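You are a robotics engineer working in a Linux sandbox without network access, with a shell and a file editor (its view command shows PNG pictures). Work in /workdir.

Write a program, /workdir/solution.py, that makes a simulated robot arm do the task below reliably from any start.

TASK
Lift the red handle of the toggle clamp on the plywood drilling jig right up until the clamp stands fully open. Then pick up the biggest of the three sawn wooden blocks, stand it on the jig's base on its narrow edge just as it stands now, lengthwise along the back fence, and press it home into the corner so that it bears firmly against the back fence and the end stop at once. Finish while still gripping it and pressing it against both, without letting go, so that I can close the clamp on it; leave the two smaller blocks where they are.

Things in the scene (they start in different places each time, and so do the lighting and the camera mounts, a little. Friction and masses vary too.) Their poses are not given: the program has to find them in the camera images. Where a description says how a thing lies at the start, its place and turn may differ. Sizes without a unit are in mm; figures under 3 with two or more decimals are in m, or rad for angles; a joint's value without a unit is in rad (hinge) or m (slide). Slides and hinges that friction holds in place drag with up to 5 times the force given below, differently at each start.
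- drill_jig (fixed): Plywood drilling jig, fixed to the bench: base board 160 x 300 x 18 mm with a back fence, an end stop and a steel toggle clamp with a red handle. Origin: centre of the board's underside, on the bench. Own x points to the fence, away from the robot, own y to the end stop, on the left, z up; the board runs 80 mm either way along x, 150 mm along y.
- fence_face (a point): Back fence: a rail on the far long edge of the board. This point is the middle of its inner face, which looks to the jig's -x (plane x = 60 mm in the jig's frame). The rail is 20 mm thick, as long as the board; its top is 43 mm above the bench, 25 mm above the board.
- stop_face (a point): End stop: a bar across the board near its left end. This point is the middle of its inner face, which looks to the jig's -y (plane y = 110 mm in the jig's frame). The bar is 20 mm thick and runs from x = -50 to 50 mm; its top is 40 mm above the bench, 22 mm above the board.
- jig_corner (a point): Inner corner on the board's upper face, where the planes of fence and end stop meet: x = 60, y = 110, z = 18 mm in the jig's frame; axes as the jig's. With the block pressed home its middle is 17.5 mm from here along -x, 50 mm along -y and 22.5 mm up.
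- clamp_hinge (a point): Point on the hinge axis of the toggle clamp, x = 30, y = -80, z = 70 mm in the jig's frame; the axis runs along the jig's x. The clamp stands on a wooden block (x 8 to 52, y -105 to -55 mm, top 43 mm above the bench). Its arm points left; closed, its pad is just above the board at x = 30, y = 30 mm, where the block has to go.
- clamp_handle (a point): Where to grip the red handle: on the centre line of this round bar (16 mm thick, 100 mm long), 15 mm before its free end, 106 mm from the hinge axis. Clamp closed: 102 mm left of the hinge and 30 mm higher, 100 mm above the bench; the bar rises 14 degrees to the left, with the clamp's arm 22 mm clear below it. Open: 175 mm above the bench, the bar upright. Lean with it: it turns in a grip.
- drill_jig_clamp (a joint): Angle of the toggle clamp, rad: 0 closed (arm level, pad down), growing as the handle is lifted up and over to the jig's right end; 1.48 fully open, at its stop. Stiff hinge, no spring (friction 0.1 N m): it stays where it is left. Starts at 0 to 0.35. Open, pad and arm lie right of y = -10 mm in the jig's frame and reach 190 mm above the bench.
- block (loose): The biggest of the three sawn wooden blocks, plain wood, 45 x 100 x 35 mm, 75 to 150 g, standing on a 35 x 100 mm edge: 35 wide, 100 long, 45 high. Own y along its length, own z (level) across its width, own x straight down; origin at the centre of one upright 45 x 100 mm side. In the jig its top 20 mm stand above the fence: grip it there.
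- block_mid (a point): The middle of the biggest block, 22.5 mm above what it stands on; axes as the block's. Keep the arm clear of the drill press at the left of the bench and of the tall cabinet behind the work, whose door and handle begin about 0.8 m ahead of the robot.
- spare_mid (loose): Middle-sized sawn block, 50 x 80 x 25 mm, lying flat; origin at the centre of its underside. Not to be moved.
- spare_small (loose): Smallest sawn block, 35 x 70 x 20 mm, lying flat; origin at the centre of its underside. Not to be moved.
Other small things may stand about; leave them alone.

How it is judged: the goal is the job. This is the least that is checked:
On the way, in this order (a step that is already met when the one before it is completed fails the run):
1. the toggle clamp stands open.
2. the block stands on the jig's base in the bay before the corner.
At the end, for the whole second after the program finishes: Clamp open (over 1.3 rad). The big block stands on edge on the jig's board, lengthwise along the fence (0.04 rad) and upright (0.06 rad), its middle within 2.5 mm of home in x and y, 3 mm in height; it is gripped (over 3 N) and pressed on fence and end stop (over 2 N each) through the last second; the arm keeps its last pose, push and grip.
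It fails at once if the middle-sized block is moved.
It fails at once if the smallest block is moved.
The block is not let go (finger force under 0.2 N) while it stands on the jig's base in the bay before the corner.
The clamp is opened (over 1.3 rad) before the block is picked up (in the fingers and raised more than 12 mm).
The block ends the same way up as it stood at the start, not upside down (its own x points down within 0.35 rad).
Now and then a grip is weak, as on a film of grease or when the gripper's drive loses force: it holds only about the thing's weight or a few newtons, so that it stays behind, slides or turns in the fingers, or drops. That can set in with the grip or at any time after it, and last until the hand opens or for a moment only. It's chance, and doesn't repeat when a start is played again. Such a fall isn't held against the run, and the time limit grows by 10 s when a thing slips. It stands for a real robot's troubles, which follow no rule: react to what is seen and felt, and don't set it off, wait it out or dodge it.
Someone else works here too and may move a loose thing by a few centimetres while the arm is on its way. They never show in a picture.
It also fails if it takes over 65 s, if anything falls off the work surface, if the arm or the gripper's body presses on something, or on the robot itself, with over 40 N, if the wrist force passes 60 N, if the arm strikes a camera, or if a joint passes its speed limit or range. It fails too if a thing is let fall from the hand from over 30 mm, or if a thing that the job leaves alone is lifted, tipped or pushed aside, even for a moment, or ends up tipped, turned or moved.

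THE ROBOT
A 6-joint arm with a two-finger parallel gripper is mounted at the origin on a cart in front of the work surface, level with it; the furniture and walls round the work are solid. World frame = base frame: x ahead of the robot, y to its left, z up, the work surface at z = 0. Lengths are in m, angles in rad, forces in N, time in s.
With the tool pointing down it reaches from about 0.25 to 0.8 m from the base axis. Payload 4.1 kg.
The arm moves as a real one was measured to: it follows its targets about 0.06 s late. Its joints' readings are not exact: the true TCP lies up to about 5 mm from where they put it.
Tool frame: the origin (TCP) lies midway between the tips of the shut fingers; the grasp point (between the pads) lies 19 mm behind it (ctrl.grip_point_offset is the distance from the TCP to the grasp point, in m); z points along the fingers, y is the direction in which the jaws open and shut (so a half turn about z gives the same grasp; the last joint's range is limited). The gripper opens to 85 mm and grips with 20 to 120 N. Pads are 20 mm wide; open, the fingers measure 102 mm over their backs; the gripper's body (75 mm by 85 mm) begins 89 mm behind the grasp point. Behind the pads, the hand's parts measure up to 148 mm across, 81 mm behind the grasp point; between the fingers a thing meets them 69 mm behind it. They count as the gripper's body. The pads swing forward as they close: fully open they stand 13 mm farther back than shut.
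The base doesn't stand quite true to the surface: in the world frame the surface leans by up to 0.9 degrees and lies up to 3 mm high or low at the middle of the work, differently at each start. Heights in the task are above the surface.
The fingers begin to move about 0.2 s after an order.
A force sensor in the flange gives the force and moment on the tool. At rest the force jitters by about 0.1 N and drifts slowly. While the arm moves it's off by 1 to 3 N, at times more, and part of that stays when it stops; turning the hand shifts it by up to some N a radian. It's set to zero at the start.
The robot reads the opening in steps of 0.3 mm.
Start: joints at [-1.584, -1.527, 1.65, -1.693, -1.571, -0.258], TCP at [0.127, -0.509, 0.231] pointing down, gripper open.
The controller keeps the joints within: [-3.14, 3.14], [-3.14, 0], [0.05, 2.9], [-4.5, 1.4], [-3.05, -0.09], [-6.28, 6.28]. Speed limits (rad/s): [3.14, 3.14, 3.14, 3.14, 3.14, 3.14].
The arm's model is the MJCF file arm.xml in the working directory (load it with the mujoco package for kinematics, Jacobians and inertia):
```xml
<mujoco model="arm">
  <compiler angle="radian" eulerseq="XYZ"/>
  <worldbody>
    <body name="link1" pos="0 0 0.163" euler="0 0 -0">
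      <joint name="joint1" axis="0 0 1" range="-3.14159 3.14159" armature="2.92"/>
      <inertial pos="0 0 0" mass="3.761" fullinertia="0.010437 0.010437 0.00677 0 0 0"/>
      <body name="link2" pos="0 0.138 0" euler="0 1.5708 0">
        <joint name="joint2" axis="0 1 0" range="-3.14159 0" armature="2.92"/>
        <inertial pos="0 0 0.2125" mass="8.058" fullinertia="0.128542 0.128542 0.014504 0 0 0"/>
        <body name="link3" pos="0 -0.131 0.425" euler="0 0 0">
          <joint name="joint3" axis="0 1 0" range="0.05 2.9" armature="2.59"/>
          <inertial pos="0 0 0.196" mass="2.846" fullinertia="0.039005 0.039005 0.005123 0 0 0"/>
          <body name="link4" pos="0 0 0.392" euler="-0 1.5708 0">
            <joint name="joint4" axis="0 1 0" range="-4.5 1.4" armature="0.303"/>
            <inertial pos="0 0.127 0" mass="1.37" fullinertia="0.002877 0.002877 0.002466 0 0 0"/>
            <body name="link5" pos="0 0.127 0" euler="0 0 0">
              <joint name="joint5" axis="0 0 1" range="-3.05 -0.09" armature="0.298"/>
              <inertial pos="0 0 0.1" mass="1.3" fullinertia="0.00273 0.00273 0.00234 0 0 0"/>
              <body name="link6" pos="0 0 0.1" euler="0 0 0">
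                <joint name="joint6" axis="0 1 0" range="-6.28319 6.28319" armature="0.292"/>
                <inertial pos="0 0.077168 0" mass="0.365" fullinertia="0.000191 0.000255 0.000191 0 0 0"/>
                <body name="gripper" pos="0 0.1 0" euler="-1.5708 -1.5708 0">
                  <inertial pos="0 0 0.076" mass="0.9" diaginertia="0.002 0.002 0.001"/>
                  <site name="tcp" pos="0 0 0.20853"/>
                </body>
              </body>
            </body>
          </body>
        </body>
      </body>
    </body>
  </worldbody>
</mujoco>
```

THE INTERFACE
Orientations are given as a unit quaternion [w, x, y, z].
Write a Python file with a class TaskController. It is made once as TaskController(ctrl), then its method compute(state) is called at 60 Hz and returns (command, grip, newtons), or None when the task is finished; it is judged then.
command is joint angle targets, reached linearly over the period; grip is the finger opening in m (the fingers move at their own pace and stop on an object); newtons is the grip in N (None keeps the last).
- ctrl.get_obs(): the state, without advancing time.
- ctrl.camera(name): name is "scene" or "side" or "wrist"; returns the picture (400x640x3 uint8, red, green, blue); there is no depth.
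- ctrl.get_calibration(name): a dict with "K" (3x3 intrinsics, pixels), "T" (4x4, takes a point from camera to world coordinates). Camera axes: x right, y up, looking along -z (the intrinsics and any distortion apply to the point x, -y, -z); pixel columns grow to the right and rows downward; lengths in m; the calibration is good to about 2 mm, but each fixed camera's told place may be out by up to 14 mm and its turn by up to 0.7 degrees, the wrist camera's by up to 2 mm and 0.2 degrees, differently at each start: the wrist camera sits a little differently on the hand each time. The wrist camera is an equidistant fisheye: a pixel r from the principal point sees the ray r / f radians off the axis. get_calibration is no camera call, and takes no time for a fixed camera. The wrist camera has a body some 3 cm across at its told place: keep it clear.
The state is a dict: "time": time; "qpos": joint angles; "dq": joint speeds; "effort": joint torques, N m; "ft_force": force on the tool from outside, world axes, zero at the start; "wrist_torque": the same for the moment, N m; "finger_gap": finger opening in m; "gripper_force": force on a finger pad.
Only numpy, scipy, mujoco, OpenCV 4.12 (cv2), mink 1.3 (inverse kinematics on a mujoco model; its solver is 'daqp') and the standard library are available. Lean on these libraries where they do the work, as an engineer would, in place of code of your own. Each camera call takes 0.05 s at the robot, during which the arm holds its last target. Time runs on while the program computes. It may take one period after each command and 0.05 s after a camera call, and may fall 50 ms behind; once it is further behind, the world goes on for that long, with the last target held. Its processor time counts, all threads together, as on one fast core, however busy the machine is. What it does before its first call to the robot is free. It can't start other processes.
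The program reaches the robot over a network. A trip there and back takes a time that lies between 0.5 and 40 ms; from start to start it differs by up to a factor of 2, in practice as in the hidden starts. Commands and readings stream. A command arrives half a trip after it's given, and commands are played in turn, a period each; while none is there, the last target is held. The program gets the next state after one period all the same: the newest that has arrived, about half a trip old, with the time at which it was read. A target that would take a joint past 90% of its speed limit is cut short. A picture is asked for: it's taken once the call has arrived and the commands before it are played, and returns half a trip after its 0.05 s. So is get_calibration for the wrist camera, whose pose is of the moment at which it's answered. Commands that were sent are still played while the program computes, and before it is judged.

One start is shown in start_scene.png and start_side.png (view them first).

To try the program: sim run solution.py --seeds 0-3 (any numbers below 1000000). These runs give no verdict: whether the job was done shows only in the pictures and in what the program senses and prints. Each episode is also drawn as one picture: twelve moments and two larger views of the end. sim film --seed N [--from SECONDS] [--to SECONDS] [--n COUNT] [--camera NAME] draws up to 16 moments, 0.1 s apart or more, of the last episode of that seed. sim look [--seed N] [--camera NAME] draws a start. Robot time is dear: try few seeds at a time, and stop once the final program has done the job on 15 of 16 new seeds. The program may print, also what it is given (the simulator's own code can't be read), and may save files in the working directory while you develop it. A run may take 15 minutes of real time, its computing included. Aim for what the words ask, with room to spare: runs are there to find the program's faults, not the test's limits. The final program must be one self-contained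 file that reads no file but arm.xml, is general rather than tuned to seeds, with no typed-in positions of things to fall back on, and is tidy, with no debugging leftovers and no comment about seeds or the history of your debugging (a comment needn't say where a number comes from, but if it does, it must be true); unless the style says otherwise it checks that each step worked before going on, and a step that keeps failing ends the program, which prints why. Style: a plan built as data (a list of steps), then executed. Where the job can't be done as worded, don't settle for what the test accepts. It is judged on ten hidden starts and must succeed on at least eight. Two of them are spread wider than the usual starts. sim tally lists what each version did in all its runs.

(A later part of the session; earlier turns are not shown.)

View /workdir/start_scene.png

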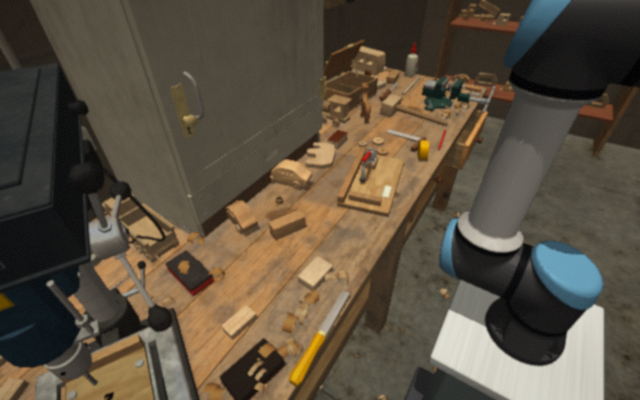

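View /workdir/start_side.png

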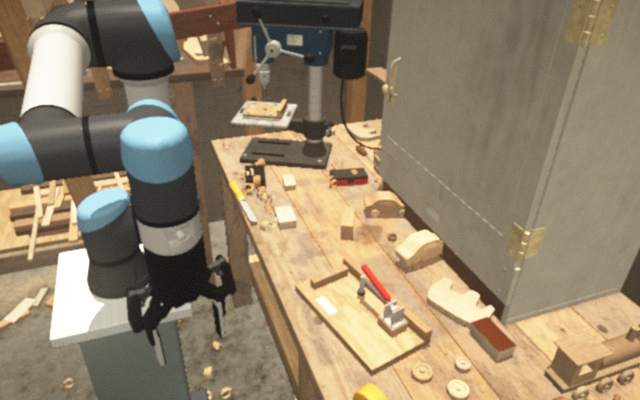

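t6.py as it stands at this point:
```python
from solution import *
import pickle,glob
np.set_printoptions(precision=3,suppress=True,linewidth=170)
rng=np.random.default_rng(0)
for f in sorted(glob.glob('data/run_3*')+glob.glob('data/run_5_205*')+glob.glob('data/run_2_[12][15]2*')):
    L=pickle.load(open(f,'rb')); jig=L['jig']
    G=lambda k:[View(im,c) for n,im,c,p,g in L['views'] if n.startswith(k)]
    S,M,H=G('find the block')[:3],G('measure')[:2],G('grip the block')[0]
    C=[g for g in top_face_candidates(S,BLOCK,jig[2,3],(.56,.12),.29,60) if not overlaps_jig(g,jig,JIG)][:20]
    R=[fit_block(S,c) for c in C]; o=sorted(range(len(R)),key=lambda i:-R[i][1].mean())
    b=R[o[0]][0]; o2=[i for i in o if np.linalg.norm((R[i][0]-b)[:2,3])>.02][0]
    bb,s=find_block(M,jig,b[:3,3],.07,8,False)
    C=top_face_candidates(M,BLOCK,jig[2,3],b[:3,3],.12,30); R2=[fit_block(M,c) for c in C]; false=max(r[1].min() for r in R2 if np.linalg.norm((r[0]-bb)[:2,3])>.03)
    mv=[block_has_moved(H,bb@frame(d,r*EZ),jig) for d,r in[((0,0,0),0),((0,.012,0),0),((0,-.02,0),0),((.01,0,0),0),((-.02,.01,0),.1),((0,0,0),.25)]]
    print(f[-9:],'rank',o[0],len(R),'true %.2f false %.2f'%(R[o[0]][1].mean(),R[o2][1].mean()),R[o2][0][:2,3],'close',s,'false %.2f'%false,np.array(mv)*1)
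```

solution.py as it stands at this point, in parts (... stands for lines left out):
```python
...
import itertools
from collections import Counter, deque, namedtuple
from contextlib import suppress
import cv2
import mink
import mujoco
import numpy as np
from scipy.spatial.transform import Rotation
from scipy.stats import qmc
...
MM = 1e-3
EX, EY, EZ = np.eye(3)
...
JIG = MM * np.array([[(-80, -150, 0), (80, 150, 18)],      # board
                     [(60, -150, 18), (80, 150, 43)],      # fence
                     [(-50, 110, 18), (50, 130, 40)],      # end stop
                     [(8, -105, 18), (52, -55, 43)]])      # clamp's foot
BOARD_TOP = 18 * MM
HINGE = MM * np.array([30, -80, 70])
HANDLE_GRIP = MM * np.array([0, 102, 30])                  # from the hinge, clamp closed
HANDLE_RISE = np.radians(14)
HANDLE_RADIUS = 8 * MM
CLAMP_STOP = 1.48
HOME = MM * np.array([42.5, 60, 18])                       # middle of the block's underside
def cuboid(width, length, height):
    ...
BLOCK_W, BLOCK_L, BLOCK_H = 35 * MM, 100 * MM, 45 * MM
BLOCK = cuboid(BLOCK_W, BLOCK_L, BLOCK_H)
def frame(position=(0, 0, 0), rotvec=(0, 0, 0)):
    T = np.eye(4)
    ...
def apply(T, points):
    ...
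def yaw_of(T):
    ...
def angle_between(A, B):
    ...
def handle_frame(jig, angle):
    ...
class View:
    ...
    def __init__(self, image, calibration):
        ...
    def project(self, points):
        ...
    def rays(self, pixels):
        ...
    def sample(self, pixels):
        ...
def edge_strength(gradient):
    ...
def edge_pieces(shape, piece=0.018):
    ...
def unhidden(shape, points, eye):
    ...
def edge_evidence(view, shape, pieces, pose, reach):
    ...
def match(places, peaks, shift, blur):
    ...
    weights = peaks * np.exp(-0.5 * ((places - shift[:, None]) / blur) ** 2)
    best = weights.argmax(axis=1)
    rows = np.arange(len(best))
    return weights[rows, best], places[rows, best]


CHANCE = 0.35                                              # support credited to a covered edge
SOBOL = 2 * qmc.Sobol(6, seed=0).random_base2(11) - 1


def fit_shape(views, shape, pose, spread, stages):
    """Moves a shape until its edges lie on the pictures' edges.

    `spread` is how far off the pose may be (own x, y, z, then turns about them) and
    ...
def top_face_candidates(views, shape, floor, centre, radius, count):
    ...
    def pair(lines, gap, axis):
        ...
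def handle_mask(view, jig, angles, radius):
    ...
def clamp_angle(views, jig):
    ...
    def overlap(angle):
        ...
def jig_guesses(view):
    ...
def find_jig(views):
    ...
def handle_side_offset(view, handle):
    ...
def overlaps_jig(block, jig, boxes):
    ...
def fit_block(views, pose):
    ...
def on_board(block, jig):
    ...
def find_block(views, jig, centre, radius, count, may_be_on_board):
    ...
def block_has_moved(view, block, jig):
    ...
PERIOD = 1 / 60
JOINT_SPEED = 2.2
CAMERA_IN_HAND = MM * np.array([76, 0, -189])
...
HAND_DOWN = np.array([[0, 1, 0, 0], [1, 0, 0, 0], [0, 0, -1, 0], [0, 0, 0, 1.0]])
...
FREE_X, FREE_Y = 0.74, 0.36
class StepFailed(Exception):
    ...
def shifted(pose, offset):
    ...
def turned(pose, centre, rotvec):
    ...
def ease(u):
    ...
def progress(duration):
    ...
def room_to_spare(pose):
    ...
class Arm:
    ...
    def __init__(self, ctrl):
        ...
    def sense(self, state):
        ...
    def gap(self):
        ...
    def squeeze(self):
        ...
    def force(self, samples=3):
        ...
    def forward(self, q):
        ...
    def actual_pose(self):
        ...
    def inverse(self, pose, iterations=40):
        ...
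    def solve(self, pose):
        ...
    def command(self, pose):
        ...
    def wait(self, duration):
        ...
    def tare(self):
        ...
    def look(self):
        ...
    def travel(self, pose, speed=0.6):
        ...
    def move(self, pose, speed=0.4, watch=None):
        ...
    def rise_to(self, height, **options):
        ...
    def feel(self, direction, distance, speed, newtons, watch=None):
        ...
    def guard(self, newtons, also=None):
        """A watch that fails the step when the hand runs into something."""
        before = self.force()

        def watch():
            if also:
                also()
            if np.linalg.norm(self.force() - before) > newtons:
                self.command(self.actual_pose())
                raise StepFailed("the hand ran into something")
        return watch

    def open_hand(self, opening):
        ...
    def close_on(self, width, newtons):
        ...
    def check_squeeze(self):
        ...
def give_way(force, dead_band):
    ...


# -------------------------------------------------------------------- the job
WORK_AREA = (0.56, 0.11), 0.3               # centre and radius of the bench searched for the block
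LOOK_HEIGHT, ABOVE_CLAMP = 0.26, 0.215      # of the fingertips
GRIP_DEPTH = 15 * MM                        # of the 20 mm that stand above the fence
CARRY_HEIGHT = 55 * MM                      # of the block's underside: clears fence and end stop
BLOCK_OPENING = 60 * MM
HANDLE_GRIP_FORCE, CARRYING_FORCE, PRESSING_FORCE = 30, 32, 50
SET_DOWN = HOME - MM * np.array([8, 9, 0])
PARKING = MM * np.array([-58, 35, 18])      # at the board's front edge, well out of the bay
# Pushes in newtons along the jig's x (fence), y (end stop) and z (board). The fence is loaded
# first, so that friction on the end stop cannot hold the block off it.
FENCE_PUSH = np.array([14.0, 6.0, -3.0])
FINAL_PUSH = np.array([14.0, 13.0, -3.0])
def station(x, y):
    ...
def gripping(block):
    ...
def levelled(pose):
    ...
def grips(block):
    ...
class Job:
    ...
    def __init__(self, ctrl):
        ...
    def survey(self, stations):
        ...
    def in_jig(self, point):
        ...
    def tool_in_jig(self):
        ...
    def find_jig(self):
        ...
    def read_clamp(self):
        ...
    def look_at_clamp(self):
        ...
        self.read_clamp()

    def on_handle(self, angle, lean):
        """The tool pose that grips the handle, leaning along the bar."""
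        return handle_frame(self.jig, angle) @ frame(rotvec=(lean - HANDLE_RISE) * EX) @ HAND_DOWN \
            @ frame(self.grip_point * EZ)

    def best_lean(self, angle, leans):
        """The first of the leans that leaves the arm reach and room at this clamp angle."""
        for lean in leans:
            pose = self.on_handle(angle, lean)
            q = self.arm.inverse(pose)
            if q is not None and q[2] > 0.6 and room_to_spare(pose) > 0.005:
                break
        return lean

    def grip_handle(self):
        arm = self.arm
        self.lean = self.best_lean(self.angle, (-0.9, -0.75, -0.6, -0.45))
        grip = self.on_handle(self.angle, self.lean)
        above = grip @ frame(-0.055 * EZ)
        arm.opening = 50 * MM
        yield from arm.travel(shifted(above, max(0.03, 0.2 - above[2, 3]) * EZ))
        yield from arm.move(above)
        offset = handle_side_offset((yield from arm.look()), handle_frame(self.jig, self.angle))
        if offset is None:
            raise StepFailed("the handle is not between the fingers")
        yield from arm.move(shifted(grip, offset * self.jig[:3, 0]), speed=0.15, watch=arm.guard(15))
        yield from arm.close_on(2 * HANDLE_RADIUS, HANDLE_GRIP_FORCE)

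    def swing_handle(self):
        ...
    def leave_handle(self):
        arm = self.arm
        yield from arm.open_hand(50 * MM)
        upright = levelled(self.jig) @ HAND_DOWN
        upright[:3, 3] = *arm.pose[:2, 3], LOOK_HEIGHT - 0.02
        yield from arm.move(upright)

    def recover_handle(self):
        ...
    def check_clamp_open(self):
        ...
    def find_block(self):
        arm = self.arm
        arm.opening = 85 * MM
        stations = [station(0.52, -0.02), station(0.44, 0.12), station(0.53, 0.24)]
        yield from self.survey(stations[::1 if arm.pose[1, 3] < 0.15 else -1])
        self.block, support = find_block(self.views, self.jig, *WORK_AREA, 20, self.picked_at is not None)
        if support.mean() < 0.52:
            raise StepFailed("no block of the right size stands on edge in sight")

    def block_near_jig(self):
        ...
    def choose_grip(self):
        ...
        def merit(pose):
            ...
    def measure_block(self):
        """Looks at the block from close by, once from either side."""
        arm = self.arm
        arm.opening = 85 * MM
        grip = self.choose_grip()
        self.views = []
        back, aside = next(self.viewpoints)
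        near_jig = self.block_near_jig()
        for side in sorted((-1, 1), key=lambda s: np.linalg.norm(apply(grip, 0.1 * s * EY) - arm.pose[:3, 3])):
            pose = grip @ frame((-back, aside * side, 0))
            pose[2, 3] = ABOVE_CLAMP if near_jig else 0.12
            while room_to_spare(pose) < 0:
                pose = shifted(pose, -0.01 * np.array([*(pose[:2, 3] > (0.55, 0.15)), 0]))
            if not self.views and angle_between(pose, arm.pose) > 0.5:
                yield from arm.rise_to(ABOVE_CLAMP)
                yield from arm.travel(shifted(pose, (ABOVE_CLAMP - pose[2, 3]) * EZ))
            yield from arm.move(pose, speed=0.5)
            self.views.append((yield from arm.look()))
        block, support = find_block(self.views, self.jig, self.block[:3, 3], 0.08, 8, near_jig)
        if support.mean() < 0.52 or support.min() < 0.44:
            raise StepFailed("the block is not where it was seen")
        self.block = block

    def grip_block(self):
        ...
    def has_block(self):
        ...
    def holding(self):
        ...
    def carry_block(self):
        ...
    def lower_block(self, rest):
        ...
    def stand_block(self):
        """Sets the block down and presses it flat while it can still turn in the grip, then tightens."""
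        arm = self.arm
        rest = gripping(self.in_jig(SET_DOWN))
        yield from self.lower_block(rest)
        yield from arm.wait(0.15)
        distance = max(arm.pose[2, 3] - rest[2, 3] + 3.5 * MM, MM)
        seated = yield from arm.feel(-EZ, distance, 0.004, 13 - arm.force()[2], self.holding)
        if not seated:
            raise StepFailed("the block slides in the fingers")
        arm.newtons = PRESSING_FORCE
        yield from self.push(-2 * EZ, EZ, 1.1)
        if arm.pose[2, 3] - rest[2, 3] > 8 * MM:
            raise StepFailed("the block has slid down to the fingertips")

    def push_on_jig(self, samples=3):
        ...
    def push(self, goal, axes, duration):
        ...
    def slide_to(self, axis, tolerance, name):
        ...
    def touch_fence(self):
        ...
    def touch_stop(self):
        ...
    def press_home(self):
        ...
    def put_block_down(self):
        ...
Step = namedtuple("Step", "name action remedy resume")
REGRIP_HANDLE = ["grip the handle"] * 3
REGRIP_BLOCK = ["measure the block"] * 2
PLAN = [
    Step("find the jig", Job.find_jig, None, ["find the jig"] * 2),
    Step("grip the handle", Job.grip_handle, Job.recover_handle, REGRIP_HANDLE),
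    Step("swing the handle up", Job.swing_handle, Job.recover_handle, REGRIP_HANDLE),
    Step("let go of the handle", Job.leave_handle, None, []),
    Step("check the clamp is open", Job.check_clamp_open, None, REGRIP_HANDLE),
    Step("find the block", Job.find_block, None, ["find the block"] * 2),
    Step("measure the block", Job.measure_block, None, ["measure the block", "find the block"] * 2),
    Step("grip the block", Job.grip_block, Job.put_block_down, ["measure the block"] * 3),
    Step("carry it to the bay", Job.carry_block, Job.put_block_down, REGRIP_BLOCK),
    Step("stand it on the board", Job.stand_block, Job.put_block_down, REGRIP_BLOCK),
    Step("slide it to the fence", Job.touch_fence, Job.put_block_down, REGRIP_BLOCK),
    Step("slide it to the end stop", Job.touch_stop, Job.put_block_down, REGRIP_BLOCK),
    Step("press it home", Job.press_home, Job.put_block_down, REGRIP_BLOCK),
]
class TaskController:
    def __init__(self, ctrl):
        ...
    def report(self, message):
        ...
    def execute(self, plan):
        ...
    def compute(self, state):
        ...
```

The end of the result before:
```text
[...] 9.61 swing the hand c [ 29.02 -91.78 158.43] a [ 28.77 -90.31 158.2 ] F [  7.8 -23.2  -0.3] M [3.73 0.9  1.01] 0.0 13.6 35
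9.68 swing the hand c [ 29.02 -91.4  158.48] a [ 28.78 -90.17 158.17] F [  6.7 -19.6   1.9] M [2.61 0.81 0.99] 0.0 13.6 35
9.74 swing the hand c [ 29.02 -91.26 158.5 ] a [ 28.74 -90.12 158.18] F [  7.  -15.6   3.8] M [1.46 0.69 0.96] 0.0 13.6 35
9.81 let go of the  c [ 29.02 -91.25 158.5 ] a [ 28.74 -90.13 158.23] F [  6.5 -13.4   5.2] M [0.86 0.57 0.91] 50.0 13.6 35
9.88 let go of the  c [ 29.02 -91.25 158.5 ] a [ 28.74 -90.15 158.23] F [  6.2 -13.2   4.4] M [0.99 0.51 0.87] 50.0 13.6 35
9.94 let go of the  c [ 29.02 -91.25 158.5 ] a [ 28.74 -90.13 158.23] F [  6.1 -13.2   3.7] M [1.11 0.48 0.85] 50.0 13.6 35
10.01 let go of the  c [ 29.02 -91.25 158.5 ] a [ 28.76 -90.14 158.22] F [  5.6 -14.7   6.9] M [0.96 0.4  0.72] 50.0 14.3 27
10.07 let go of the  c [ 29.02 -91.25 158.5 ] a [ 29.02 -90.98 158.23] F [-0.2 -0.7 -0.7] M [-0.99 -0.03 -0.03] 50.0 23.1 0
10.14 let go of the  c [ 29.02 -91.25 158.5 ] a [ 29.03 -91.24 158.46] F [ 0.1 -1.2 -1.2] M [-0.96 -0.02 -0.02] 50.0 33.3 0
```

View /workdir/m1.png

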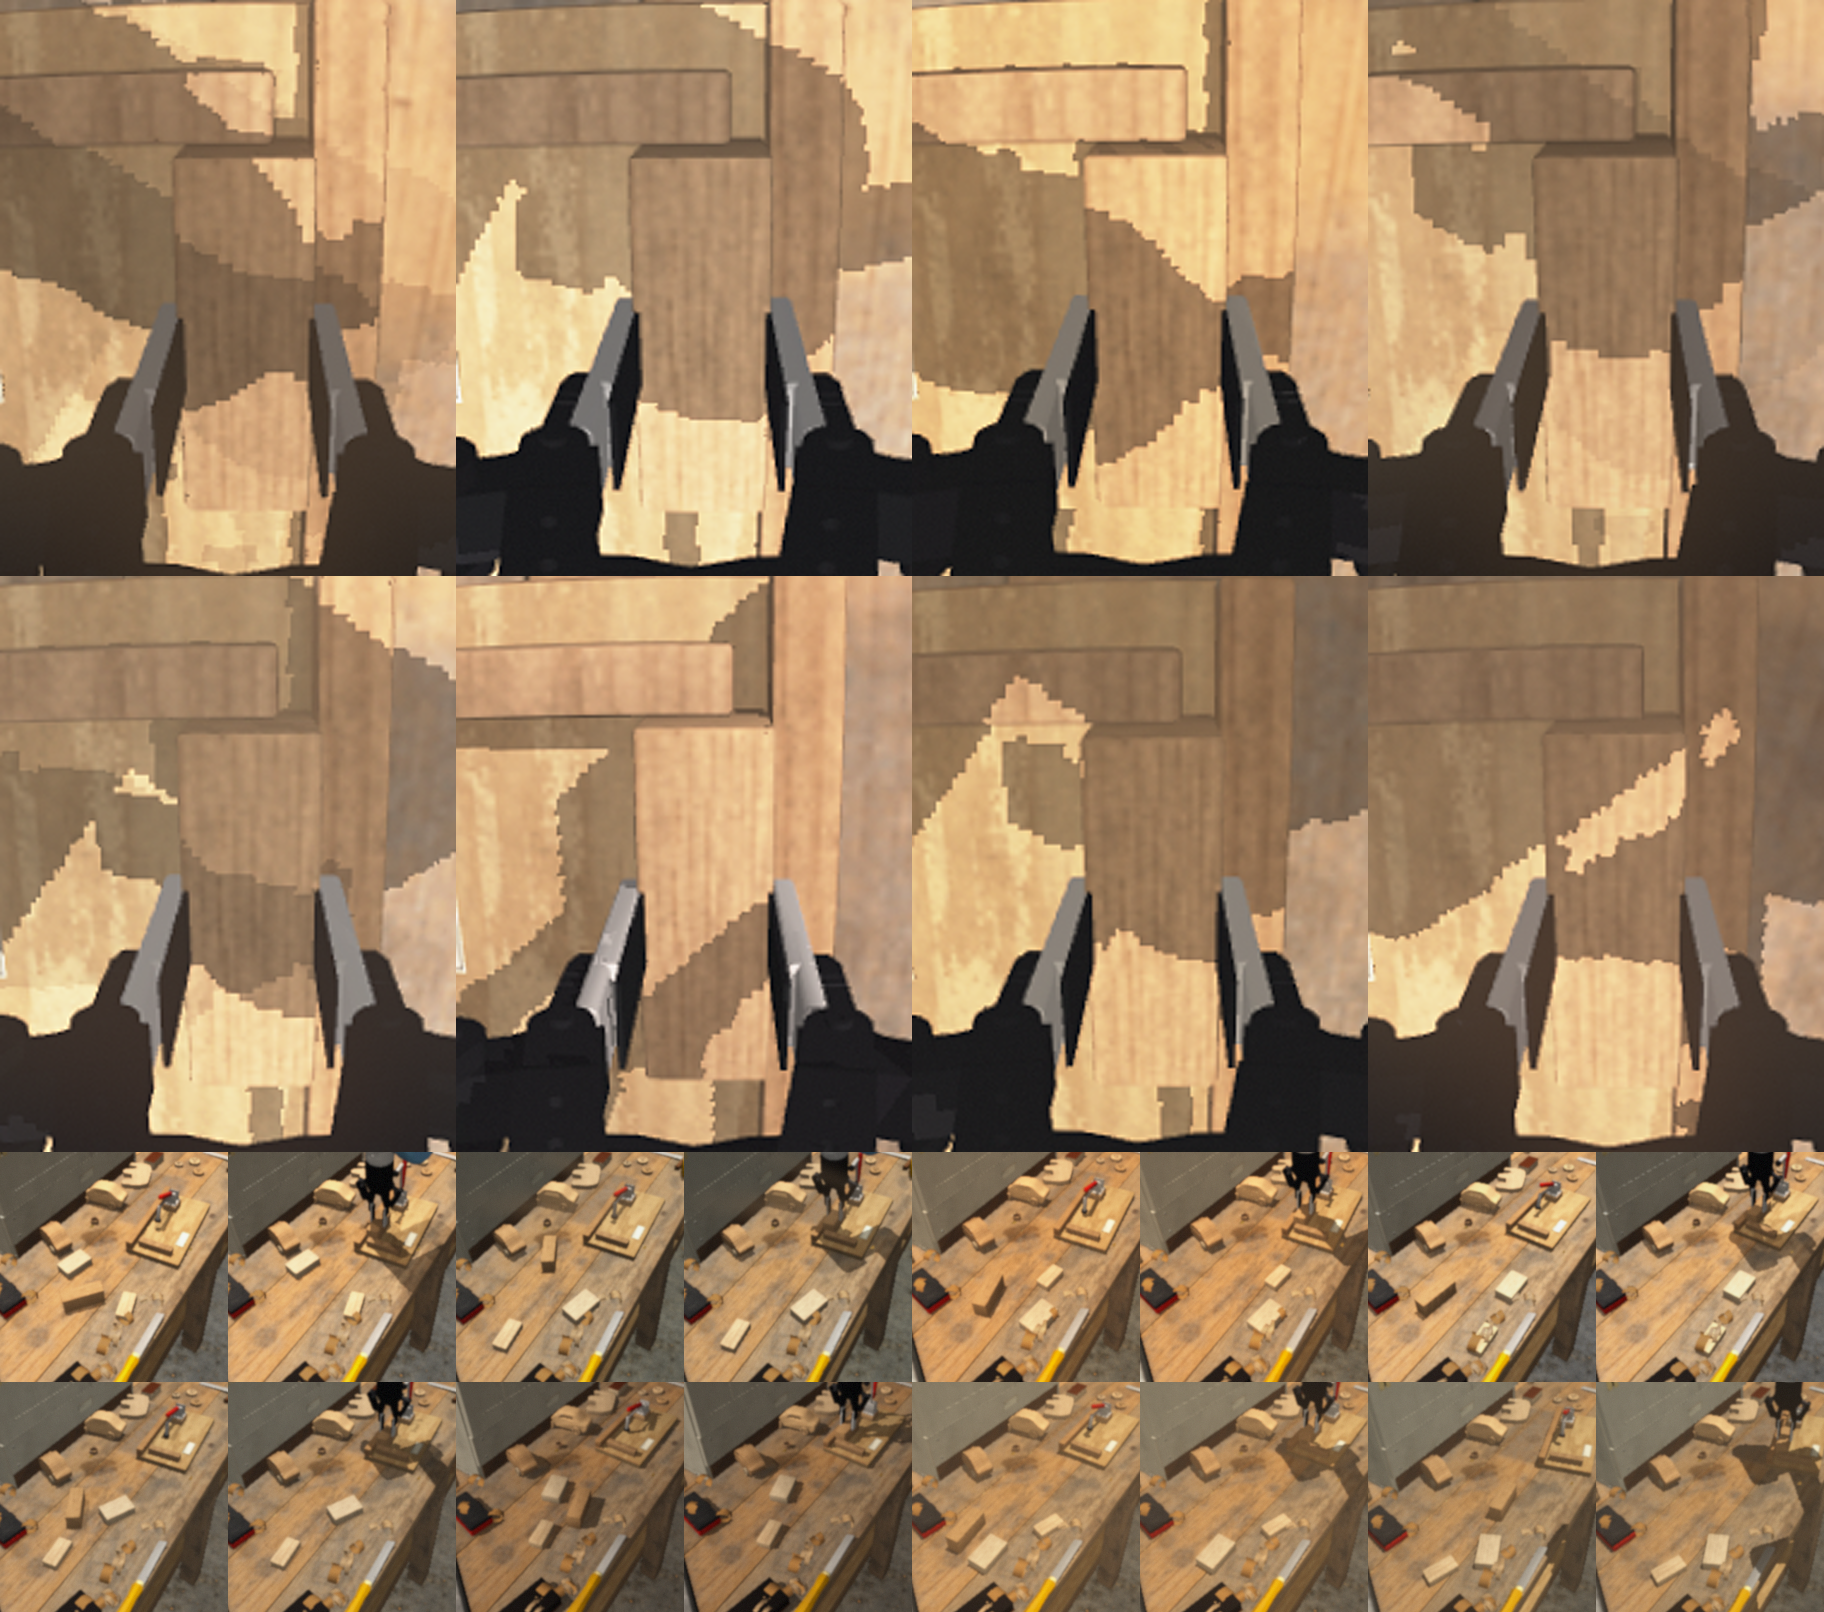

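```bash
cd /workdir; python - <<'E'
s=open('solution.py').read()
def rep(a,b):
    global s
    assert s.count(a)==1,(s.count(a),a); s=s.replace(a,b)
rep("qmc.Sobol(6, seed=0)","qmc.Sobol(6, scramble=False)")
rep("""        self.block, support = find_block(self.views, self.jig, *WORK_AREA, 20, self.picked_at is not None)
        if support.mean() < 0.52:
""","""        earlier = self.block
        self.block, support = find_block(self.views, self.jig, *WORK_AREA, 20, self.picked_at is not None)
        # A faint match counts only when a second survey puts it in the same place.
        repeated = (earlier is not None and self.block is not None
                    and np.linalg.norm((self.block - earlier)[:2, 3]) < 10 * MM)
        if support.mean() < (0.53 if repeated else 0.58):
""")
rep("*arm.pose[:2, 3], LOOK_HEIGHT - 0.02","*arm.pose[:2, 3], ABOVE_CLAMP + 0.01")
rep("def best_lean(self, angle, leans):","def best_lean(self, angle, leans, stand_off=0.0):")
rep("            pose = self.on_handle(angle, lean)\n","            pose = self.on_handle(angle, lean) @ frame(-stand_off * EZ)\n")
rep("(-0.9, -0.75, -0.6, -0.45))","(-0.9, -0.75, -0.6, -0.45), HANDLE_STAND_OFF)")
rep("above = grip @ frame(-0.055 * EZ)","above = grip @ frame(-HANDLE_STAND_OFF * EZ)")
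rep("BLOCK_OPENING = 60 * MM\n","HANDLE_STAND_OFF = 55 * MM\nHANDLE_OPENING, BLOCK_OPENING, FULL_OPENING = 50 * MM, 60 * MM, 85 * MM\n")
rep("arm.opening = 50 * MM","arm.opening = HANDLE_OPENING")
rep("open_hand(50 * MM)","open_hand(HANDLE_OPENING)")
s=s.replace("arm.opening = 85 * MM","arm.opening = FULL_OPENING")
rep("""        return handle_frame(self.jig, angle) @ frame(rotvec=(lean - HANDLE_RISE) * EX) @ HAND_DOWN \\
            @ frame(self.grip_point * EZ)""","""        leaning = handle_frame(self.jig, angle) @ frame(rotvec=(lean - HANDLE_RISE) * EX)
        return leaning @ HAND_DOWN @ frame(self.grip_point * EZ)""")
rep('''        """A watch that fails the step when the hand runs into something."""''','''        """A watch that fails the step when the hand runs into something; it calls `also` too."""''')
rep("""        seated = yield from arm.feel(-EZ, distance, 0.004, 13 - arm.force()[2], self.holding)
        if not seated:""","""        if not (yield from arm.feel(-EZ, distance, 0.004, 13 - arm.force()[2], self.holding)):""")
open('solution.py','w').write(s)
E
sed -i "s/glob.glob('data\/run_5_205\*')/glob.glob('data\/run_6_2[09]*')/" t6.py; OMP_NUM_THREADS=1 python t6.py; python - <<'E'
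from solution import *
import pickle,glob
for f in sorted(glob.glob('data/run_[36]*')):
    L=pickle.load(open(f,'rb')); j,s=find_jig([View(v[1],v[2]) for v in L['views'][:2]]); print(np.round((j-L['jig'])[:3,3]*1e3,1),s.round(2),end=' | ')
E
sed -n '1,/^# ---.*the job/p' solution.py
```

```text
2_112.pkl rank 0 20 true 0.65 false 0.55 [0.537 0.148] close [0.745 0.646] false 0.51 [0 1 1 1 1 1]
2_252.pkl rank 0 20 true 0.79 false 0.49 [0.397 0.276] close [0.718 0.693] false 0.53 [0 1 1 1 1 1]
3_179.pkl rank 0 20 true 0.73 false 0.52 [ 0.691 -0.113] close [0.747 0.701] false 0.48 [0 1 1 1 1 1]
3_205.pkl rank 4 20 true 0.67 false 0.49 [0.417 0.277] close [0.692 0.713] false 0.39 [0 1 1 1 1 1]
3_216.pkl rank 0 20 true 0.74 false 0.51 [ 0.692 -0.112] close [0.704 0.719] false 0.48 [0 1 1 1 1 1]
3_243.pkl rank 0 20 true 0.69 false 0.48 [0.417 0.287] close [0.533 0.619] false 0.49 [0 1 1 1 1 1]
3_245.pkl rank 0 20 true 0.67 false 0.49 [ 0.69  -0.111] close [0.703 0.682] false 0.41 [0 1 1 1 1 1]
3_274.pkl rank 0 20 true 0.62 false 0.49 [ 0.692 -0.112] close [0.63  0.665] false 0.43 [0 1 1 1 1 1]
_2002.pkl rank 0 20 true 0.72 false 0.50 [ 0.691 -0.111] close [0.709 0.719] false 0.39 [0 1 1 1 1 1]
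_2900.pkl rank 1 20 true 0.70 false 0.48 [0.392 0.271] close [0.643 0.65 ] false 0.45 [0 1 1 1 1 1]
_2992.pkl rank 1 20 true 0.63 false 0.53 [0.392 0.347] close [0.656 0.601] false 0.40 [0 1 1 1 1 1]
[-0. -0. -0.] [0.75 0.7 ] | [-0. -0. -0.] [0.74 0.51] | [-0.1  0.  -0.1] [0.61 0.71] | [ 0.   0.  -0.1] [0.68 0.63] | [-0.  -0.  -0.1] [0.67 0.61] | [ 0. -0.  0.] [0.68 0.78] | [0.1 0.  0. ] [0.68 0.6 ] | [-0.   0.1 -0.1] [0.63 0.7 ] | [-0.  0. -0.] [0.7  0.62] | [ 0.  0. -0.] [0.64 0.73] | [-0.  -0.   0.1] [0.64 0.71] | [ 0.2 -0.   0. ] [0.57 0.76] | [ 0.  0. -0.] [0.63 0.71] | [ 0.7  0.1 -0. ] [0.65 0.56] | """Opens a drilling jig's toggle clamp, then presses the biggest block into the jig's corner.

The jig and the block are found by fitting their known shapes to the edges in wrist
camera pictures; the last millimetres are found by touch. The job is the list PLAN
near the end of the file, which TaskController executes step by step.
"""
import itertools
from collections import Counter, deque, namedtuple
from contextlib import suppress

import cv2
import mink
import mujoco
import numpy as np
from scipy.spatial.transform import Rotation
from scipy.stats import qmc

cv2.setNumThreads(1)

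MM = 1e-3
EX, EY, EZ = np.eye(3)

# ---------------------------------------------------------------- the things
# Shapes are lists of boxes (low corner, high corner) in the thing's own frame.
JIG = MM * np.array([[(-80, -150, 0), (80, 150, 18)],      # board
                     [(60, -150, 18), (80, 150, 43)],      # fence
                     [(-50, 110, 18), (50, 130, 40)],      # end stop
                     [(8, -105, 18), (52, -55, 43)]])      # clamp's foot
BOARD_TOP = 18 * MM
HINGE = MM * np.array([30, -80, 70])
HANDLE_GRIP = MM * np.array([0, 102, 30])                  # from the hinge, clamp closed
HANDLE_RISE = np.radians(14)
HANDLE_RADIUS = 8 * MM
CLAMP_STOP = 1.48
HOME = MM * np.array([42.5, 60, 18])                       # middle of the block's underside


def cuboid(width, length, height):
    """A block with its origin in the middle of its underside, y along its length."""
    return np.array([[(-width / 2, -length / 2, 0), (width / 2, length / 2, height)]])


BLOCK_W, BLOCK_L, BLOCK_H = 35 * MM, 100 * MM, 45 * MM
BLOCK = cuboid(BLOCK_W, BLOCK_L, BLOCK_H)


# ------------------------------------------------------------------ geometry
def frame(position=(0, 0, 0), rotvec=(0, 0, 0)):
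    T = np.eye(4)
    T[:3, :3] = Rotation.from_rotvec(rotvec).as_matrix()
    T[:3, 3] = position
    return T


def apply(T, points):
    return points @ T[:3, :3].T + T[:3, 3]


def yaw_of(T):
    return np.arctan2(T[1, 0], T[0, 0])


def angle_between(A, B):
    return Rotation.from_matrix(A[:3, :3].T @ B[:3, :3]).magnitude()


def handle_frame(jig, angle):
    """Frame at the handle's grip point, y along the bar towards its free end."""
    return jig @ frame(HINGE, angle * EX) @ frame(HANDLE_GRIP, HANDLE_RISE * EX)


# -------------------------------------------------------------------- vision
class View:
    """A picture of the wrist fisheye, with its pose."""

    def __init__(self, image, calibration):
        self.K, self.T = calibration["K"], calibration["T"]
        self.eye = self.T[:3, 3]
        r, g, b = cv2.split(image.astype(np.float32))
        self.red = (r > 60) & (r > 1.5 * g) & (r - g > 2.2 * (g - b))
        foreign = self.red | ((r - b < 0.16 * r) & (r < 215)) | (r < 40)
        foreign = cv2.morphologyEx(foreign.astype(np.uint8), cv2.MORPH_OPEN, np.ones((2, 2), np.uint8))
        wood = 1 - cv2.dilate(foreign, np.ones((5, 5), np.uint8))
        # Log brightness, two log colour ratios, and where the picture shows wood.
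        r, g, b = np.log(r + 8), np.log(g + 8), np.log(b + 8)
        self.layers = cv2.merge([(r + g + b) / 3, 1.5 * (r - g), 1.5 * (g - b), wood.astype(np.float32)])

    def project(self, points):
        p = (points - self.eye) @ self.T[:3, :3] * (1, -1, -1)
        off_axis = np.hypot(p[..., 0], p[..., 1]) + 1e-12
        scale = np.arctan2(off_axis, p[..., 2]) / off_axis
        return p[..., :2] * scale[..., None] * np.diag(self.K)[:2] + self.K[:2, 2]

    def rays(self, pixels):
        p = (pixels - self.K[:2, 2]) / np.diag(self.K)[:2]
        angle = np.linalg.norm(p, axis=-1, keepdims=True)
        return np.hstack([p * np.sinc(angle / np.pi), np.cos(angle)]) * (1, -1, -1) @ self.T[:3, :3].T

    def sample(self, pixels):
        grid = pixels.astype(np.float32).reshape(len(pixels), -1, 2)
        return cv2.remap(self.layers, grid, None, cv2.INTER_LINEAR).reshape(*pixels.shape[:-1], 4)


def edge_strength(gradient):
    """Maps a colour gradient per pixel to 0..1, so that faint edges count too."""
    size = np.sqrt(np.einsum("...i,...i", gradient, gradient))
    return size / (size + 0.04)


def edge_pieces(shape, piece=0.018):
    """Cuts a shape's edges into short pieces: their middles and half-length vectors."""
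    middles, halves = [], []
    for box, axis in itertools.product(shape, range(3)):
        length = box[1, axis] - box[0, axis]
        count = max(1, round(length / piece))
        for ends in itertools.product((0, 1), repeat=2):
            points = np.tile(box[np.insert(ends, axis, 0), range(3)], (count, 1))
            points[:, axis] += (np.arange(count) + 0.5) * length / count
            middles.append(points)
            halves.append(np.tile(np.eye(3)[axis] * 0.45 * length / count, (count, 1)))
    return np.vstack(middles), np.vstack(halves)


def unhidden(shape, points, eye):
    """Which of the points on a shape can be seen from the eye (all in its frame)."""
    t = (shape[:, :, None] + MM * np.array([0.05, -0.05])[:, None, None] - points) / (eye - points + 1e-12)
    enter, leave = t.min(axis=1).max(axis=-1), t.max(axis=1).min(axis=-1)
    return ~((leave > enter) & (leave > 0)).any(axis=0)


def edge_evidence(view, shape, pieces, pose, reach):
    """Searches across each visible edge piece, `reach` pixels either way.

    Returns, for the pieces that lie on wood, how each shifts with the pose and the
    offsets and strengths of the picture's edges near it; then the count of all pieces.
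    """
    middles, halves = pieces
    seen = unhidden(shape, middles, apply(np.linalg.inv(pose), view.eye))
    middles, halves = middles[seen], halves[seen]
    line = view.project(apply(pose, middles[:, None] + np.linspace(-1, 1, 7)[:, None] * halves[:, None]))
    tangent = line[:, -1] - line[:, 0]
    length = np.linalg.norm(tangent, axis=1) + 1e-9
    normal = tangent[:, ::-1] * (1, -1) / length[:, None]
    offsets = np.arange(-reach - 1, reach + 1.1, 0.5)
    strip = view.sample(line[:, None] + offsets[:, None, None] * normal[:, None, None]).mean(axis=2)
    wood = strip[:, 2:-2, 3] > 0.9
    strength = edge_strength((strip[:, 2:, :3] - strip[:, :-2, :3]))
    before, here, after = strength[:, :-2], strength[:, 1:-1], strength[:, 2:]
    peaks = np.where((here > before) & (here >= after) & wood, here, 0)
    places = offsets[2:-2] + 0.25 * (after - before) / np.maximum(2 * here - before - after, 1e-6)
    best = np.argsort(-peaks, axis=1)[:, :max(3, reach // 2)]
    motions = np.concatenate([np.broadcast_to(np.eye(3), (len(middles), 3, 3)),
                              np.cross(np.eye(3), middles[:, None])], axis=1)
    moved = view.project(apply(pose, middles[:, None] + 1e-4 * motions))
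    jacobian = np.einsum("npi,ni->np", moved - line[:, 3:4], normal) / 1e-4
    keep = (length > 4) & wood[:, wood.shape[1] // 2]
    return (jacobian[keep], np.take_along_axis(places, best, 1)[keep],
            np.take_along_axis(peaks, best, 1)[keep], np.count_nonzero(length > 4))


def match(places, peaks, shift, blur):
    """For each piece, the weight and offset of the edge that suits its shift best."""
    weights = peaks * np.exp(-0.5 * ((places - shift[:, None]) / blur) ** 2)
    best = weights.argmax(axis=1)
    rows = np.arange(len(best))
    return weights[rows, best], places[rows, best]


CHANCE = 0.35                                              # support credited to a covered edge
SOBOL = 2 * qmc.Sobol(6, scramble=False).random_base2(11) - 1


def fit_shape(views, shape, pose, spread, stages):
    """Moves a shape until its edges lie on the pictures' edges.

    `spread` is how far off the pose may be (own x, y, z, then turns about them) and
    `stages` lists (share of it to search, tolerance in pixels). Returns the pose and
    each view's support, the mean strength of the edges found.
    """
    pieces = edge_pieces(shape)
    spread = np.asarray(spread, float)
    for share, blur in stages:
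        nearest = min(np.linalg.norm(view.eye - pose[:3, 3]) for view in views)
        reach = int(share * np.linalg.norm(spread[:3]) * views[0].K[0, 0] / nearest + 3 * blur + 1)
        evidence = [edge_evidence(view, shape, pieces, pose, reach) for view in views]
        jacobian, places, peaks = (np.concatenate(part) for part in list(zip(*evidence))[:3])
        if len(jacobian) < 6:
            return pose, np.zeros(len(views))
        jacobian = jacobian * spread
        step = np.zeros(6)
        if share:
            grid = np.arange(-reach, reach + 0.1, 0.5)
            table = (peaks[..., None] * np.exp(-0.5 * ((places[..., None] - grid) / blur) ** 2)).max(axis=1)
            trials = share * SOBOL
            cells = np.clip(2 * (jacobian @ trials.T + reach) + 0.5, 0, len(grid) - 1).astype(int)
            step = trials[np.take_along_axis(table, cells, 1).sum(axis=0).argmax()]
        for _ in range(8):
            weight, target = match(places, peaks, jacobian @ step, blur)
            weighted = jacobian.T * weight / blur ** 2
            step = np.linalg.solve(weighted @ jacobian + 2 * np.eye(6), weighted @ target)
        step = step * spread
        pose = pose @ frame(step[:3], step[3:])
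    support = [(match(places, peaks, jacobian @ step, 1.0)[0].sum() + CHANCE * (count - len(places)))
               / max(count, 1) for jacobian, places, peaks, count in evidence]
    return pose, np.array(support)


def top_face_candidates(views, shape, floor, centre, radius, count):
    """Poses at which the outline of a block's top face shows in the views, best first."""
    cell = 2 * MM
    half_w, half_l = (round(side / cell) for side in shape[0, 1, :2])
    half = int(radius / cell) + half_l + 2
    size = 2 * half + 1
    across = cell * (np.arange(size) - half)
    plane = np.stack(np.broadcast_arrays(centre[0] + across, centre[1] + across[:, None],
                                         floor + shape[0, 1, 2]), axis=-1)
    maps = [view.sample(view.project(plane)) for view in views]
    inside = np.hypot(across, across[:, None]) < radius

    def pair(lines, gap, axis):
        return np.roll(lines, gap, axis) + np.roll(lines, -gap, axis)

    found = []
    for turn in np.arange(0, np.pi / 2, np.pi / 36):
        warp = cv2.getRotationMatrix2D((half, half), np.degrees(turn), 1)
        along_y = along_x = 0
        for layers in maps:
            layers = cv2.warpAffine(layers, warp, (size, size))
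            lines = []
            for dx, dy, window in ((1, 0, (1, 13)), (0, 1, (13, 1))):
                smooth = cv2.blur(layers, window)
                gradient = cv2.Sobel(smooth, -1, dx, dy, ksize=1, scale=0.5)
                lines.append(np.where(smooth[..., 3] > 0.9, edge_strength(gradient[..., :3]), 0.15))
            along_y, along_x = along_y + lines[0], along_x + lines[1]
        for yaw, sides, ends, axis in ((turn, along_y, along_x, 1), (turn + np.pi / 2, along_x, along_y, 0)):
            sides = cv2.blur(sides, (1, 2 * half_l - 13) if axis else (2 * half_l - 13, 1))
            score = inside * (pair(sides, half_w, axis) + 0.7 * pair(ends, half_l, 1 - axis))
            rows, columns = np.nonzero((score == cv2.dilate(score, np.ones((7, 7)))) & (score > 0))
            for i in np.argsort(-score[rows, columns])[:count]:
                place = apply(frame((*centre[:2], floor), turn * EZ), np.array([across[columns[i]], across[rows[i]], 0]))
                found.append((score[rows[i], columns[i]], place, yaw))
    kept = []
    for _, place, yaw in sorted(found, key=lambda item: -item[0]):
        if all(np.linalg.norm(place - p) > 10 * MM or abs(np.sin(yaw - y)) > 0.3 for p, y in kept):
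            kept.append((place, yaw))
            if len(kept) == count:
                break
    return [frame(place, yaw * EZ) for place, yaw in kept]


def handle_mask(view, jig, angles, radius):
    """The pixels that the handle covers at any of these clamp angles."""
    mask = np.zeros(view.red.shape, np.uint8)
    for angle in angles:
        bar = apply(handle_frame(jig, angle), np.linspace(-80 * MM, 10 * MM, 24)[:, None] * EY)
        sizes = radius * view.K[0, 0] / np.linalg.norm(bar - view.eye, axis=1)
        for pixel, size in zip(view.project(bar), sizes):
            cv2.circle(mask, np.round(16 * pixel).astype(int), int(16 * size), 1, -1, shift=4)
    return mask > 0


def clamp_angle(views, jig):
    """The clamp's angle, and how well the handle then overlaps the red pixels (0..1)."""
    angles = np.arange(0, 1.55, 0.08)
    reds = [view.red & handle_mask(view, jig, angles, 2 * HANDLE_RADIUS) for view in views]

    def overlap(angle):
        masks = [handle_mask(view, jig, [angle], HANDLE_RADIUS) for view in views]
        return np.count_nonzero(np.logical_and(masks, reds)) / max(np.count_nonzero(np.logical_or(masks, reds)), 1)

    angle = max(max(angles, key=overlap) + np.arange(-0.06, 0.065, 0.01), key=overlap)
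    return angle, overlap(angle)


def jig_guesses(view):
    """Jig poses suggested by red bars in a view, taken as the handle nearly closed."""
    count, labels, stats, _ = cv2.connectedComponentsWithStats(view.red.astype(np.uint8))
    bar_middle = handle_frame(np.eye(4), 0.17) @ frame(-35 * MM * EY)
    for label in 1 + np.nonzero(stats[1:, cv2.CC_STAT_AREA] > 150)[0]:
        rays = view.rays(np.argwhere(labels == label)[:, ::-1])
        points = view.eye + rays * ((bar_middle[2, 3] - view.eye[2]) / rays[:, 2:])
        variance, axes = np.linalg.eigh(np.cov(points[:, :2].T))
        width, length = np.sqrt(12 * variance)
        if 10 * MM < width < 26 * MM and 60 * MM < length < 150 * MM:
            along = axes[:, 1] * np.sign(axes[1, 1])
            yield frame(points.mean(axis=0), np.arctan2(-along[0], along[1]) * EZ) @ frame(-bar_middle[:3, 3])


def find_jig(views):
    """The jig's pose and its support, or None."""
    fits = [fit_shape(views, JIG, guess, (15 * MM, 25 * MM, 5 * MM, 0.01, 0.01, 0.1),
                      ((1, 3.0), (0.35, 1.5), (0.1, 1.0), (0, 0.7)))
            for view in views for guess in jig_guesses(view)]
    return max(fits, key=lambda fit: fit[1].mean(), default=None)


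def handle_side_offset(view, handle):
    """How far along the jig's x the red bar really lies from where it is expected, or None."""
    to_bar = np.linalg.inv(handle @ frame(-10 * MM * EY))
    eye = apply(to_bar, view.eye)
    rays = view.rays(np.argwhere(view.red)[:, ::-1]) @ to_bar[:3, :3].T
    nearest = eye - rays * (rays @ eye)[:, None]
    on_bar = np.linalg.norm(nearest, axis=1) < 25 * MM
    return np.median(nearest[on_bar, 0]) if on_bar.sum() > 50 else None


def overlaps_jig(block, jig, boxes):
    """Whether a block at this pose would reach into one of these boxes of the jig."""
    axis = np.linspace(-45 * MM, 45 * MM, 10)[:, None] * EY
    points = apply(np.linalg.inv(jig) @ block, np.vstack([axis + side * EX for side in (-12 * MM, 0, 12 * MM)]))
    return ((points[:, None, :2] > boxes[:, 0, :2]) & (points[:, None, :2] < boxes[:, 1, :2])).all(axis=2).any()


def fit_block(views, pose):
    spread = (4 * MM, 12 * MM, 6 * MM, 0.002, 0.002, 0.08)
    return fit_shape(views, BLOCK, pose, spread, ((1, 1.4), (0.4, 1.0), (0, 0.8)))


def on_board(block, jig):
    return overlaps_jig(block, jig, JIG[:1])


def find_block(views, jig, centre, radius, count, may_be_on_board):
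    """The best fit of the standing block near a place: its pose and each view's support."""
    guesses = [guess for guess in top_face_candidates(views, BLOCK, jig[2, 3], centre, radius, 3 * count)
               if not on_board(guess, jig)][:count]
    if may_be_on_board:
        guesses += [guess for guess in
                    top_face_candidates(views, BLOCK, jig[2, 3] + BOARD_TOP, centre, radius, 3 * count)
                    if on_board(guess, jig) and not overlaps_jig(guess, jig, JIG[1:])][:count]
    fits = [fit_block(views, guess) for guess in guesses]
    return max(fits, key=lambda fit: fit[1].mean(), default=(None, np.zeros(len(views))))


def block_has_moved(view, block, jig):
    """Whether a view fails to show the block at its pose, or shows it better elsewhere."""
    here, (support_here,) = fit_block([view], block)
    best, (support_best,) = find_block([view], jig, block[:3, 3], 0.06, 6, on_board(block, jig))
    if support_best > support_here + 0.02:
        here = best
    shift = np.linalg.norm((here - block)[:2, 3])
    return support_here < 0.45 or shift > 5 * MM or abs(np.sin(yaw_of(here) - yaw_of(block))) > 0.08


# -------------------------------------------------------------------- the arm
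PERIOD = 1 / 60
JOINT_SPEED = 2.2
CAMERA_IN_HAND = MM * np.array([76, 0, -189])
# Hand pointing down with its jaws along a thing's x and the camera on the thing's +y side.
HAND_DOWN = np.array([[0, 1, 0, 0], [1, 0, 0, 0], [0, 0, -1, 0], [0, 0, 0, 1.0]])
# The space left free by the cabinet with its handle (x) and the drill press (y).
FREE_X, FREE_Y = 0.74, 0.36


class StepFailed(Exception):
    pass


def shifted(pose, offset):
    return frame(offset) @ pose


def turned(pose, centre, rotvec):
    return frame(centre, rotvec) @ frame(-centre) @ pose


def ease(u):
    """Minimum-jerk progress; its top speed is 1.875 times its mean."""
    u = np.clip(u, 0, 1)
    return u ** 3 * (10 - 15 * u + 6 * u * u)


def progress(duration):
    count = max(1, int(np.ceil(duration / PERIOD)))
    return np.arange(1, count + 1) / count


def room_to_spare(pose):
    """Clearance of the wrist, the knuckles and the camera from the cabinet and the drill press."""
    points = apply(pose, np.array([(0, 0, -0.31), (0, 0.055, -0.1), (0, -0.055, -0.1), CAMERA_IN_HAND]))
    radii = np.array([0.045, 0.02, 0.02, 0.025])
    return ((FREE_X, FREE_Y) - points[:, :2] - radii[:, None]).min()


class Arm:
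    """Motion and sensing. The motions are generators that yield once per control period."""

    def __init__(self, ctrl):
        self.ctrl = ctrl
        self.model = mujoco.MjModel.from_xml_path("arm.xml")
        self.configuration = mink.Configuration(self.model)
        self.task = mink.FrameTask("tcp", "site", position_cost=1, orientation_cost=1)
        self.limits = [mink.ConfigurationLimit(self.model)]
        self.forces = deque(maxlen=12)
        self.force_zero = np.zeros(3)
        self.sense(ctrl.get_obs())
        self.q = np.array(self.state["qpos"])
        self.pose = self.forward(self.q)
        self.opening, self.newtons = 85 * MM, 40

    def sense(self, state):
        self.state = state
        self.forces.append(state["ft_force"])

    @property
    def gap(self):
        return self.state["finger_gap"]

    @property
    def squeeze(self):
        return self.state["gripper_force"]

    def force(self, samples=3):
        return np.mean(list(self.forces)[-samples:], axis=0) - self.force_zero

    def forward(self, q):
        self.configuration.update(q)
        return self.configuration.get_transform_frame_to_world("tcp", "site").as_matrix()

    def actual_pose(self):
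        return self.forward(self.state["qpos"])

    def inverse(self, pose, iterations=40):
        """Joint angles near the present ones for a tool pose, or None if out of reach."""
        self.configuration.update(self.q)
        self.task.set_target(mink.SE3.from_matrix(pose))
        for _ in range(iterations):
            step = mink.solve_ik(self.configuration, [self.task], 1.0, "daqp", damping=1e-6, limits=self.limits)
            size = np.abs(step).max()
            self.configuration.integrate_inplace(step * min(1, 0.3 / (size + 1e-12)), 1.0)
            if size < 1e-4:
                reached = np.linalg.norm(self.task.compute_error(self.configuration)) < 1e-4
                return self.configuration.q if reached else None
        return None

    def solve(self, pose):
        q = self.inverse(pose)
        if q is None:
            raise StepFailed(f"the pose at {np.round(pose[:3, 3], 3)} is out of reach")
        return q

    def command(self, pose):
        self.q, self.pose = self.solve(pose), pose

    def wait(self, duration):
        for _ in progress(duration):
            yield

    def tare(self):
        yield from self.wait(0.3)
        self.force_zero = self.force_zero + self.force(8)

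    def look(self):
        yield from self.wait(0.17)
        return View(self.ctrl.camera("wrist"), self.ctrl.get_calibration("wrist"))

    def travel(self, pose, speed=0.6):
        """A move in joint space, which keeps the last joint from winding up."""
        start, goal = self.q, self.solve(pose)
        goal[5] = (goal[5] + 5.2) % (2 * np.pi) - 5.2
        distance = np.linalg.norm(pose[:3, 3] - self.pose[:3, 3])
        for u in progress(max(0.5, 1.875 * max(distance / speed, np.abs(goal - start).max() / JOINT_SPEED))):
            self.q = start + ease(u) * (goal - start)
            yield
        self.pose = pose

    def move(self, pose, speed=0.4, watch=None):
        """A straight move; `watch` is called every period and may fail the step."""
        start = self.pose
        turn = Rotation.from_matrix(pose[:3, :3] @ start[:3, :3].T).as_rotvec()
        offset = pose[:3, 3] - start[:3, 3]
        swing = max(np.linalg.norm(turn), np.abs(self.solve(pose) - self.q)[:5].max())
        for u in ease(progress(max(0.3, 1.875 * max(np.linalg.norm(offset) / speed, swing / (0.8 * JOINT_SPEED))))):
            between = frame(start[:3, 3] + u * offset, u * turn)
            between[:3, :3] = between[:3, :3] @ start[:3, :3]
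            self.command(between)
            yield
            if watch:
                watch()

    def rise_to(self, height, **options):
        if self.pose[2, 3] < height - MM:
            yield from self.move(shifted(self.pose, (height - self.pose[2, 3]) * EZ), **options)

    def feel(self, direction, distance, speed, newtons, watch=None):
        """Advances until something resists; returns whether anything did."""
        start, resisting = self.pose, self.force() @ -direction
        for u in progress(distance / speed):
            self.command(shifted(start, u * distance * direction))
            yield
            if watch:
                watch()
            if self.force() @ -direction - resisting > newtons:
                self.command(shifted(self.pose, -0.08 * speed * direction))
                return True
        return False

    def guard(self, newtons, also=None):
        """A watch that fails the step when the hand runs into something; it calls `also` too."""
        before = self.force()

        def watch():
            if also:
                also()
            if np.linalg.norm(self.force() - before) > newtons:
                self.command(self.actual_pose())
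                raise StepFailed("the hand ran into something")
        return watch

    def open_hand(self, opening):
        self.opening = opening
        for _ in progress(1.2):
            yield
            if self.gap > opening - 3 * MM:
                break

    def close_on(self, width, newtons):
        """Closes on a thing, gently at the end, giving way along the jaws if one pad meets it first."""
        jaws = self.pose[:3, 1]
        self.newtons = 20
        self.opening = min(self.opening, width + 10 * MM)
        yield from self.tare()
        gaps = deque(maxlen=10)
        for _ in progress(2.5):
            self.opening = max(0, self.opening - 0.03 * PERIOD)
            self.command(shifted(self.pose, jaws * give_way(self.force() @ jaws, 1.5)))
            yield
            gaps.append(self.gap)
            stalled = len(gaps) == gaps.maxlen and np.ptp(gaps) < 0.4 * MM and self.opening < width - 9 * MM
            if stalled or self.gap < width - 6 * MM:
                break
        self.opening, self.newtons = 0, newtons
        yield from self.wait(0.35)
        if not width - 6 * MM < self.gap < width + 2 * MM:
            raise StepFailed(f"the fingers closed to {self.gap / MM:.0f} mm instead of {width / MM:.0f} mm")
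        self.check_squeeze()

    def check_squeeze(self):
        if self.squeeze < 0.75 * self.newtons:
            raise StepFailed(f"the fingers grip with only {self.squeeze:.0f} N")


def give_way(force, dead_band):
    """How far to yield in one period to the part of a force that exceeds the dead band."""
    excess = force - np.clip(force, -dead_band, dead_band)
    return np.clip(0.4 * MM * excess, -0.01, 0.01) * PERIOD


# -------------------------------------------------------------------- the job
```

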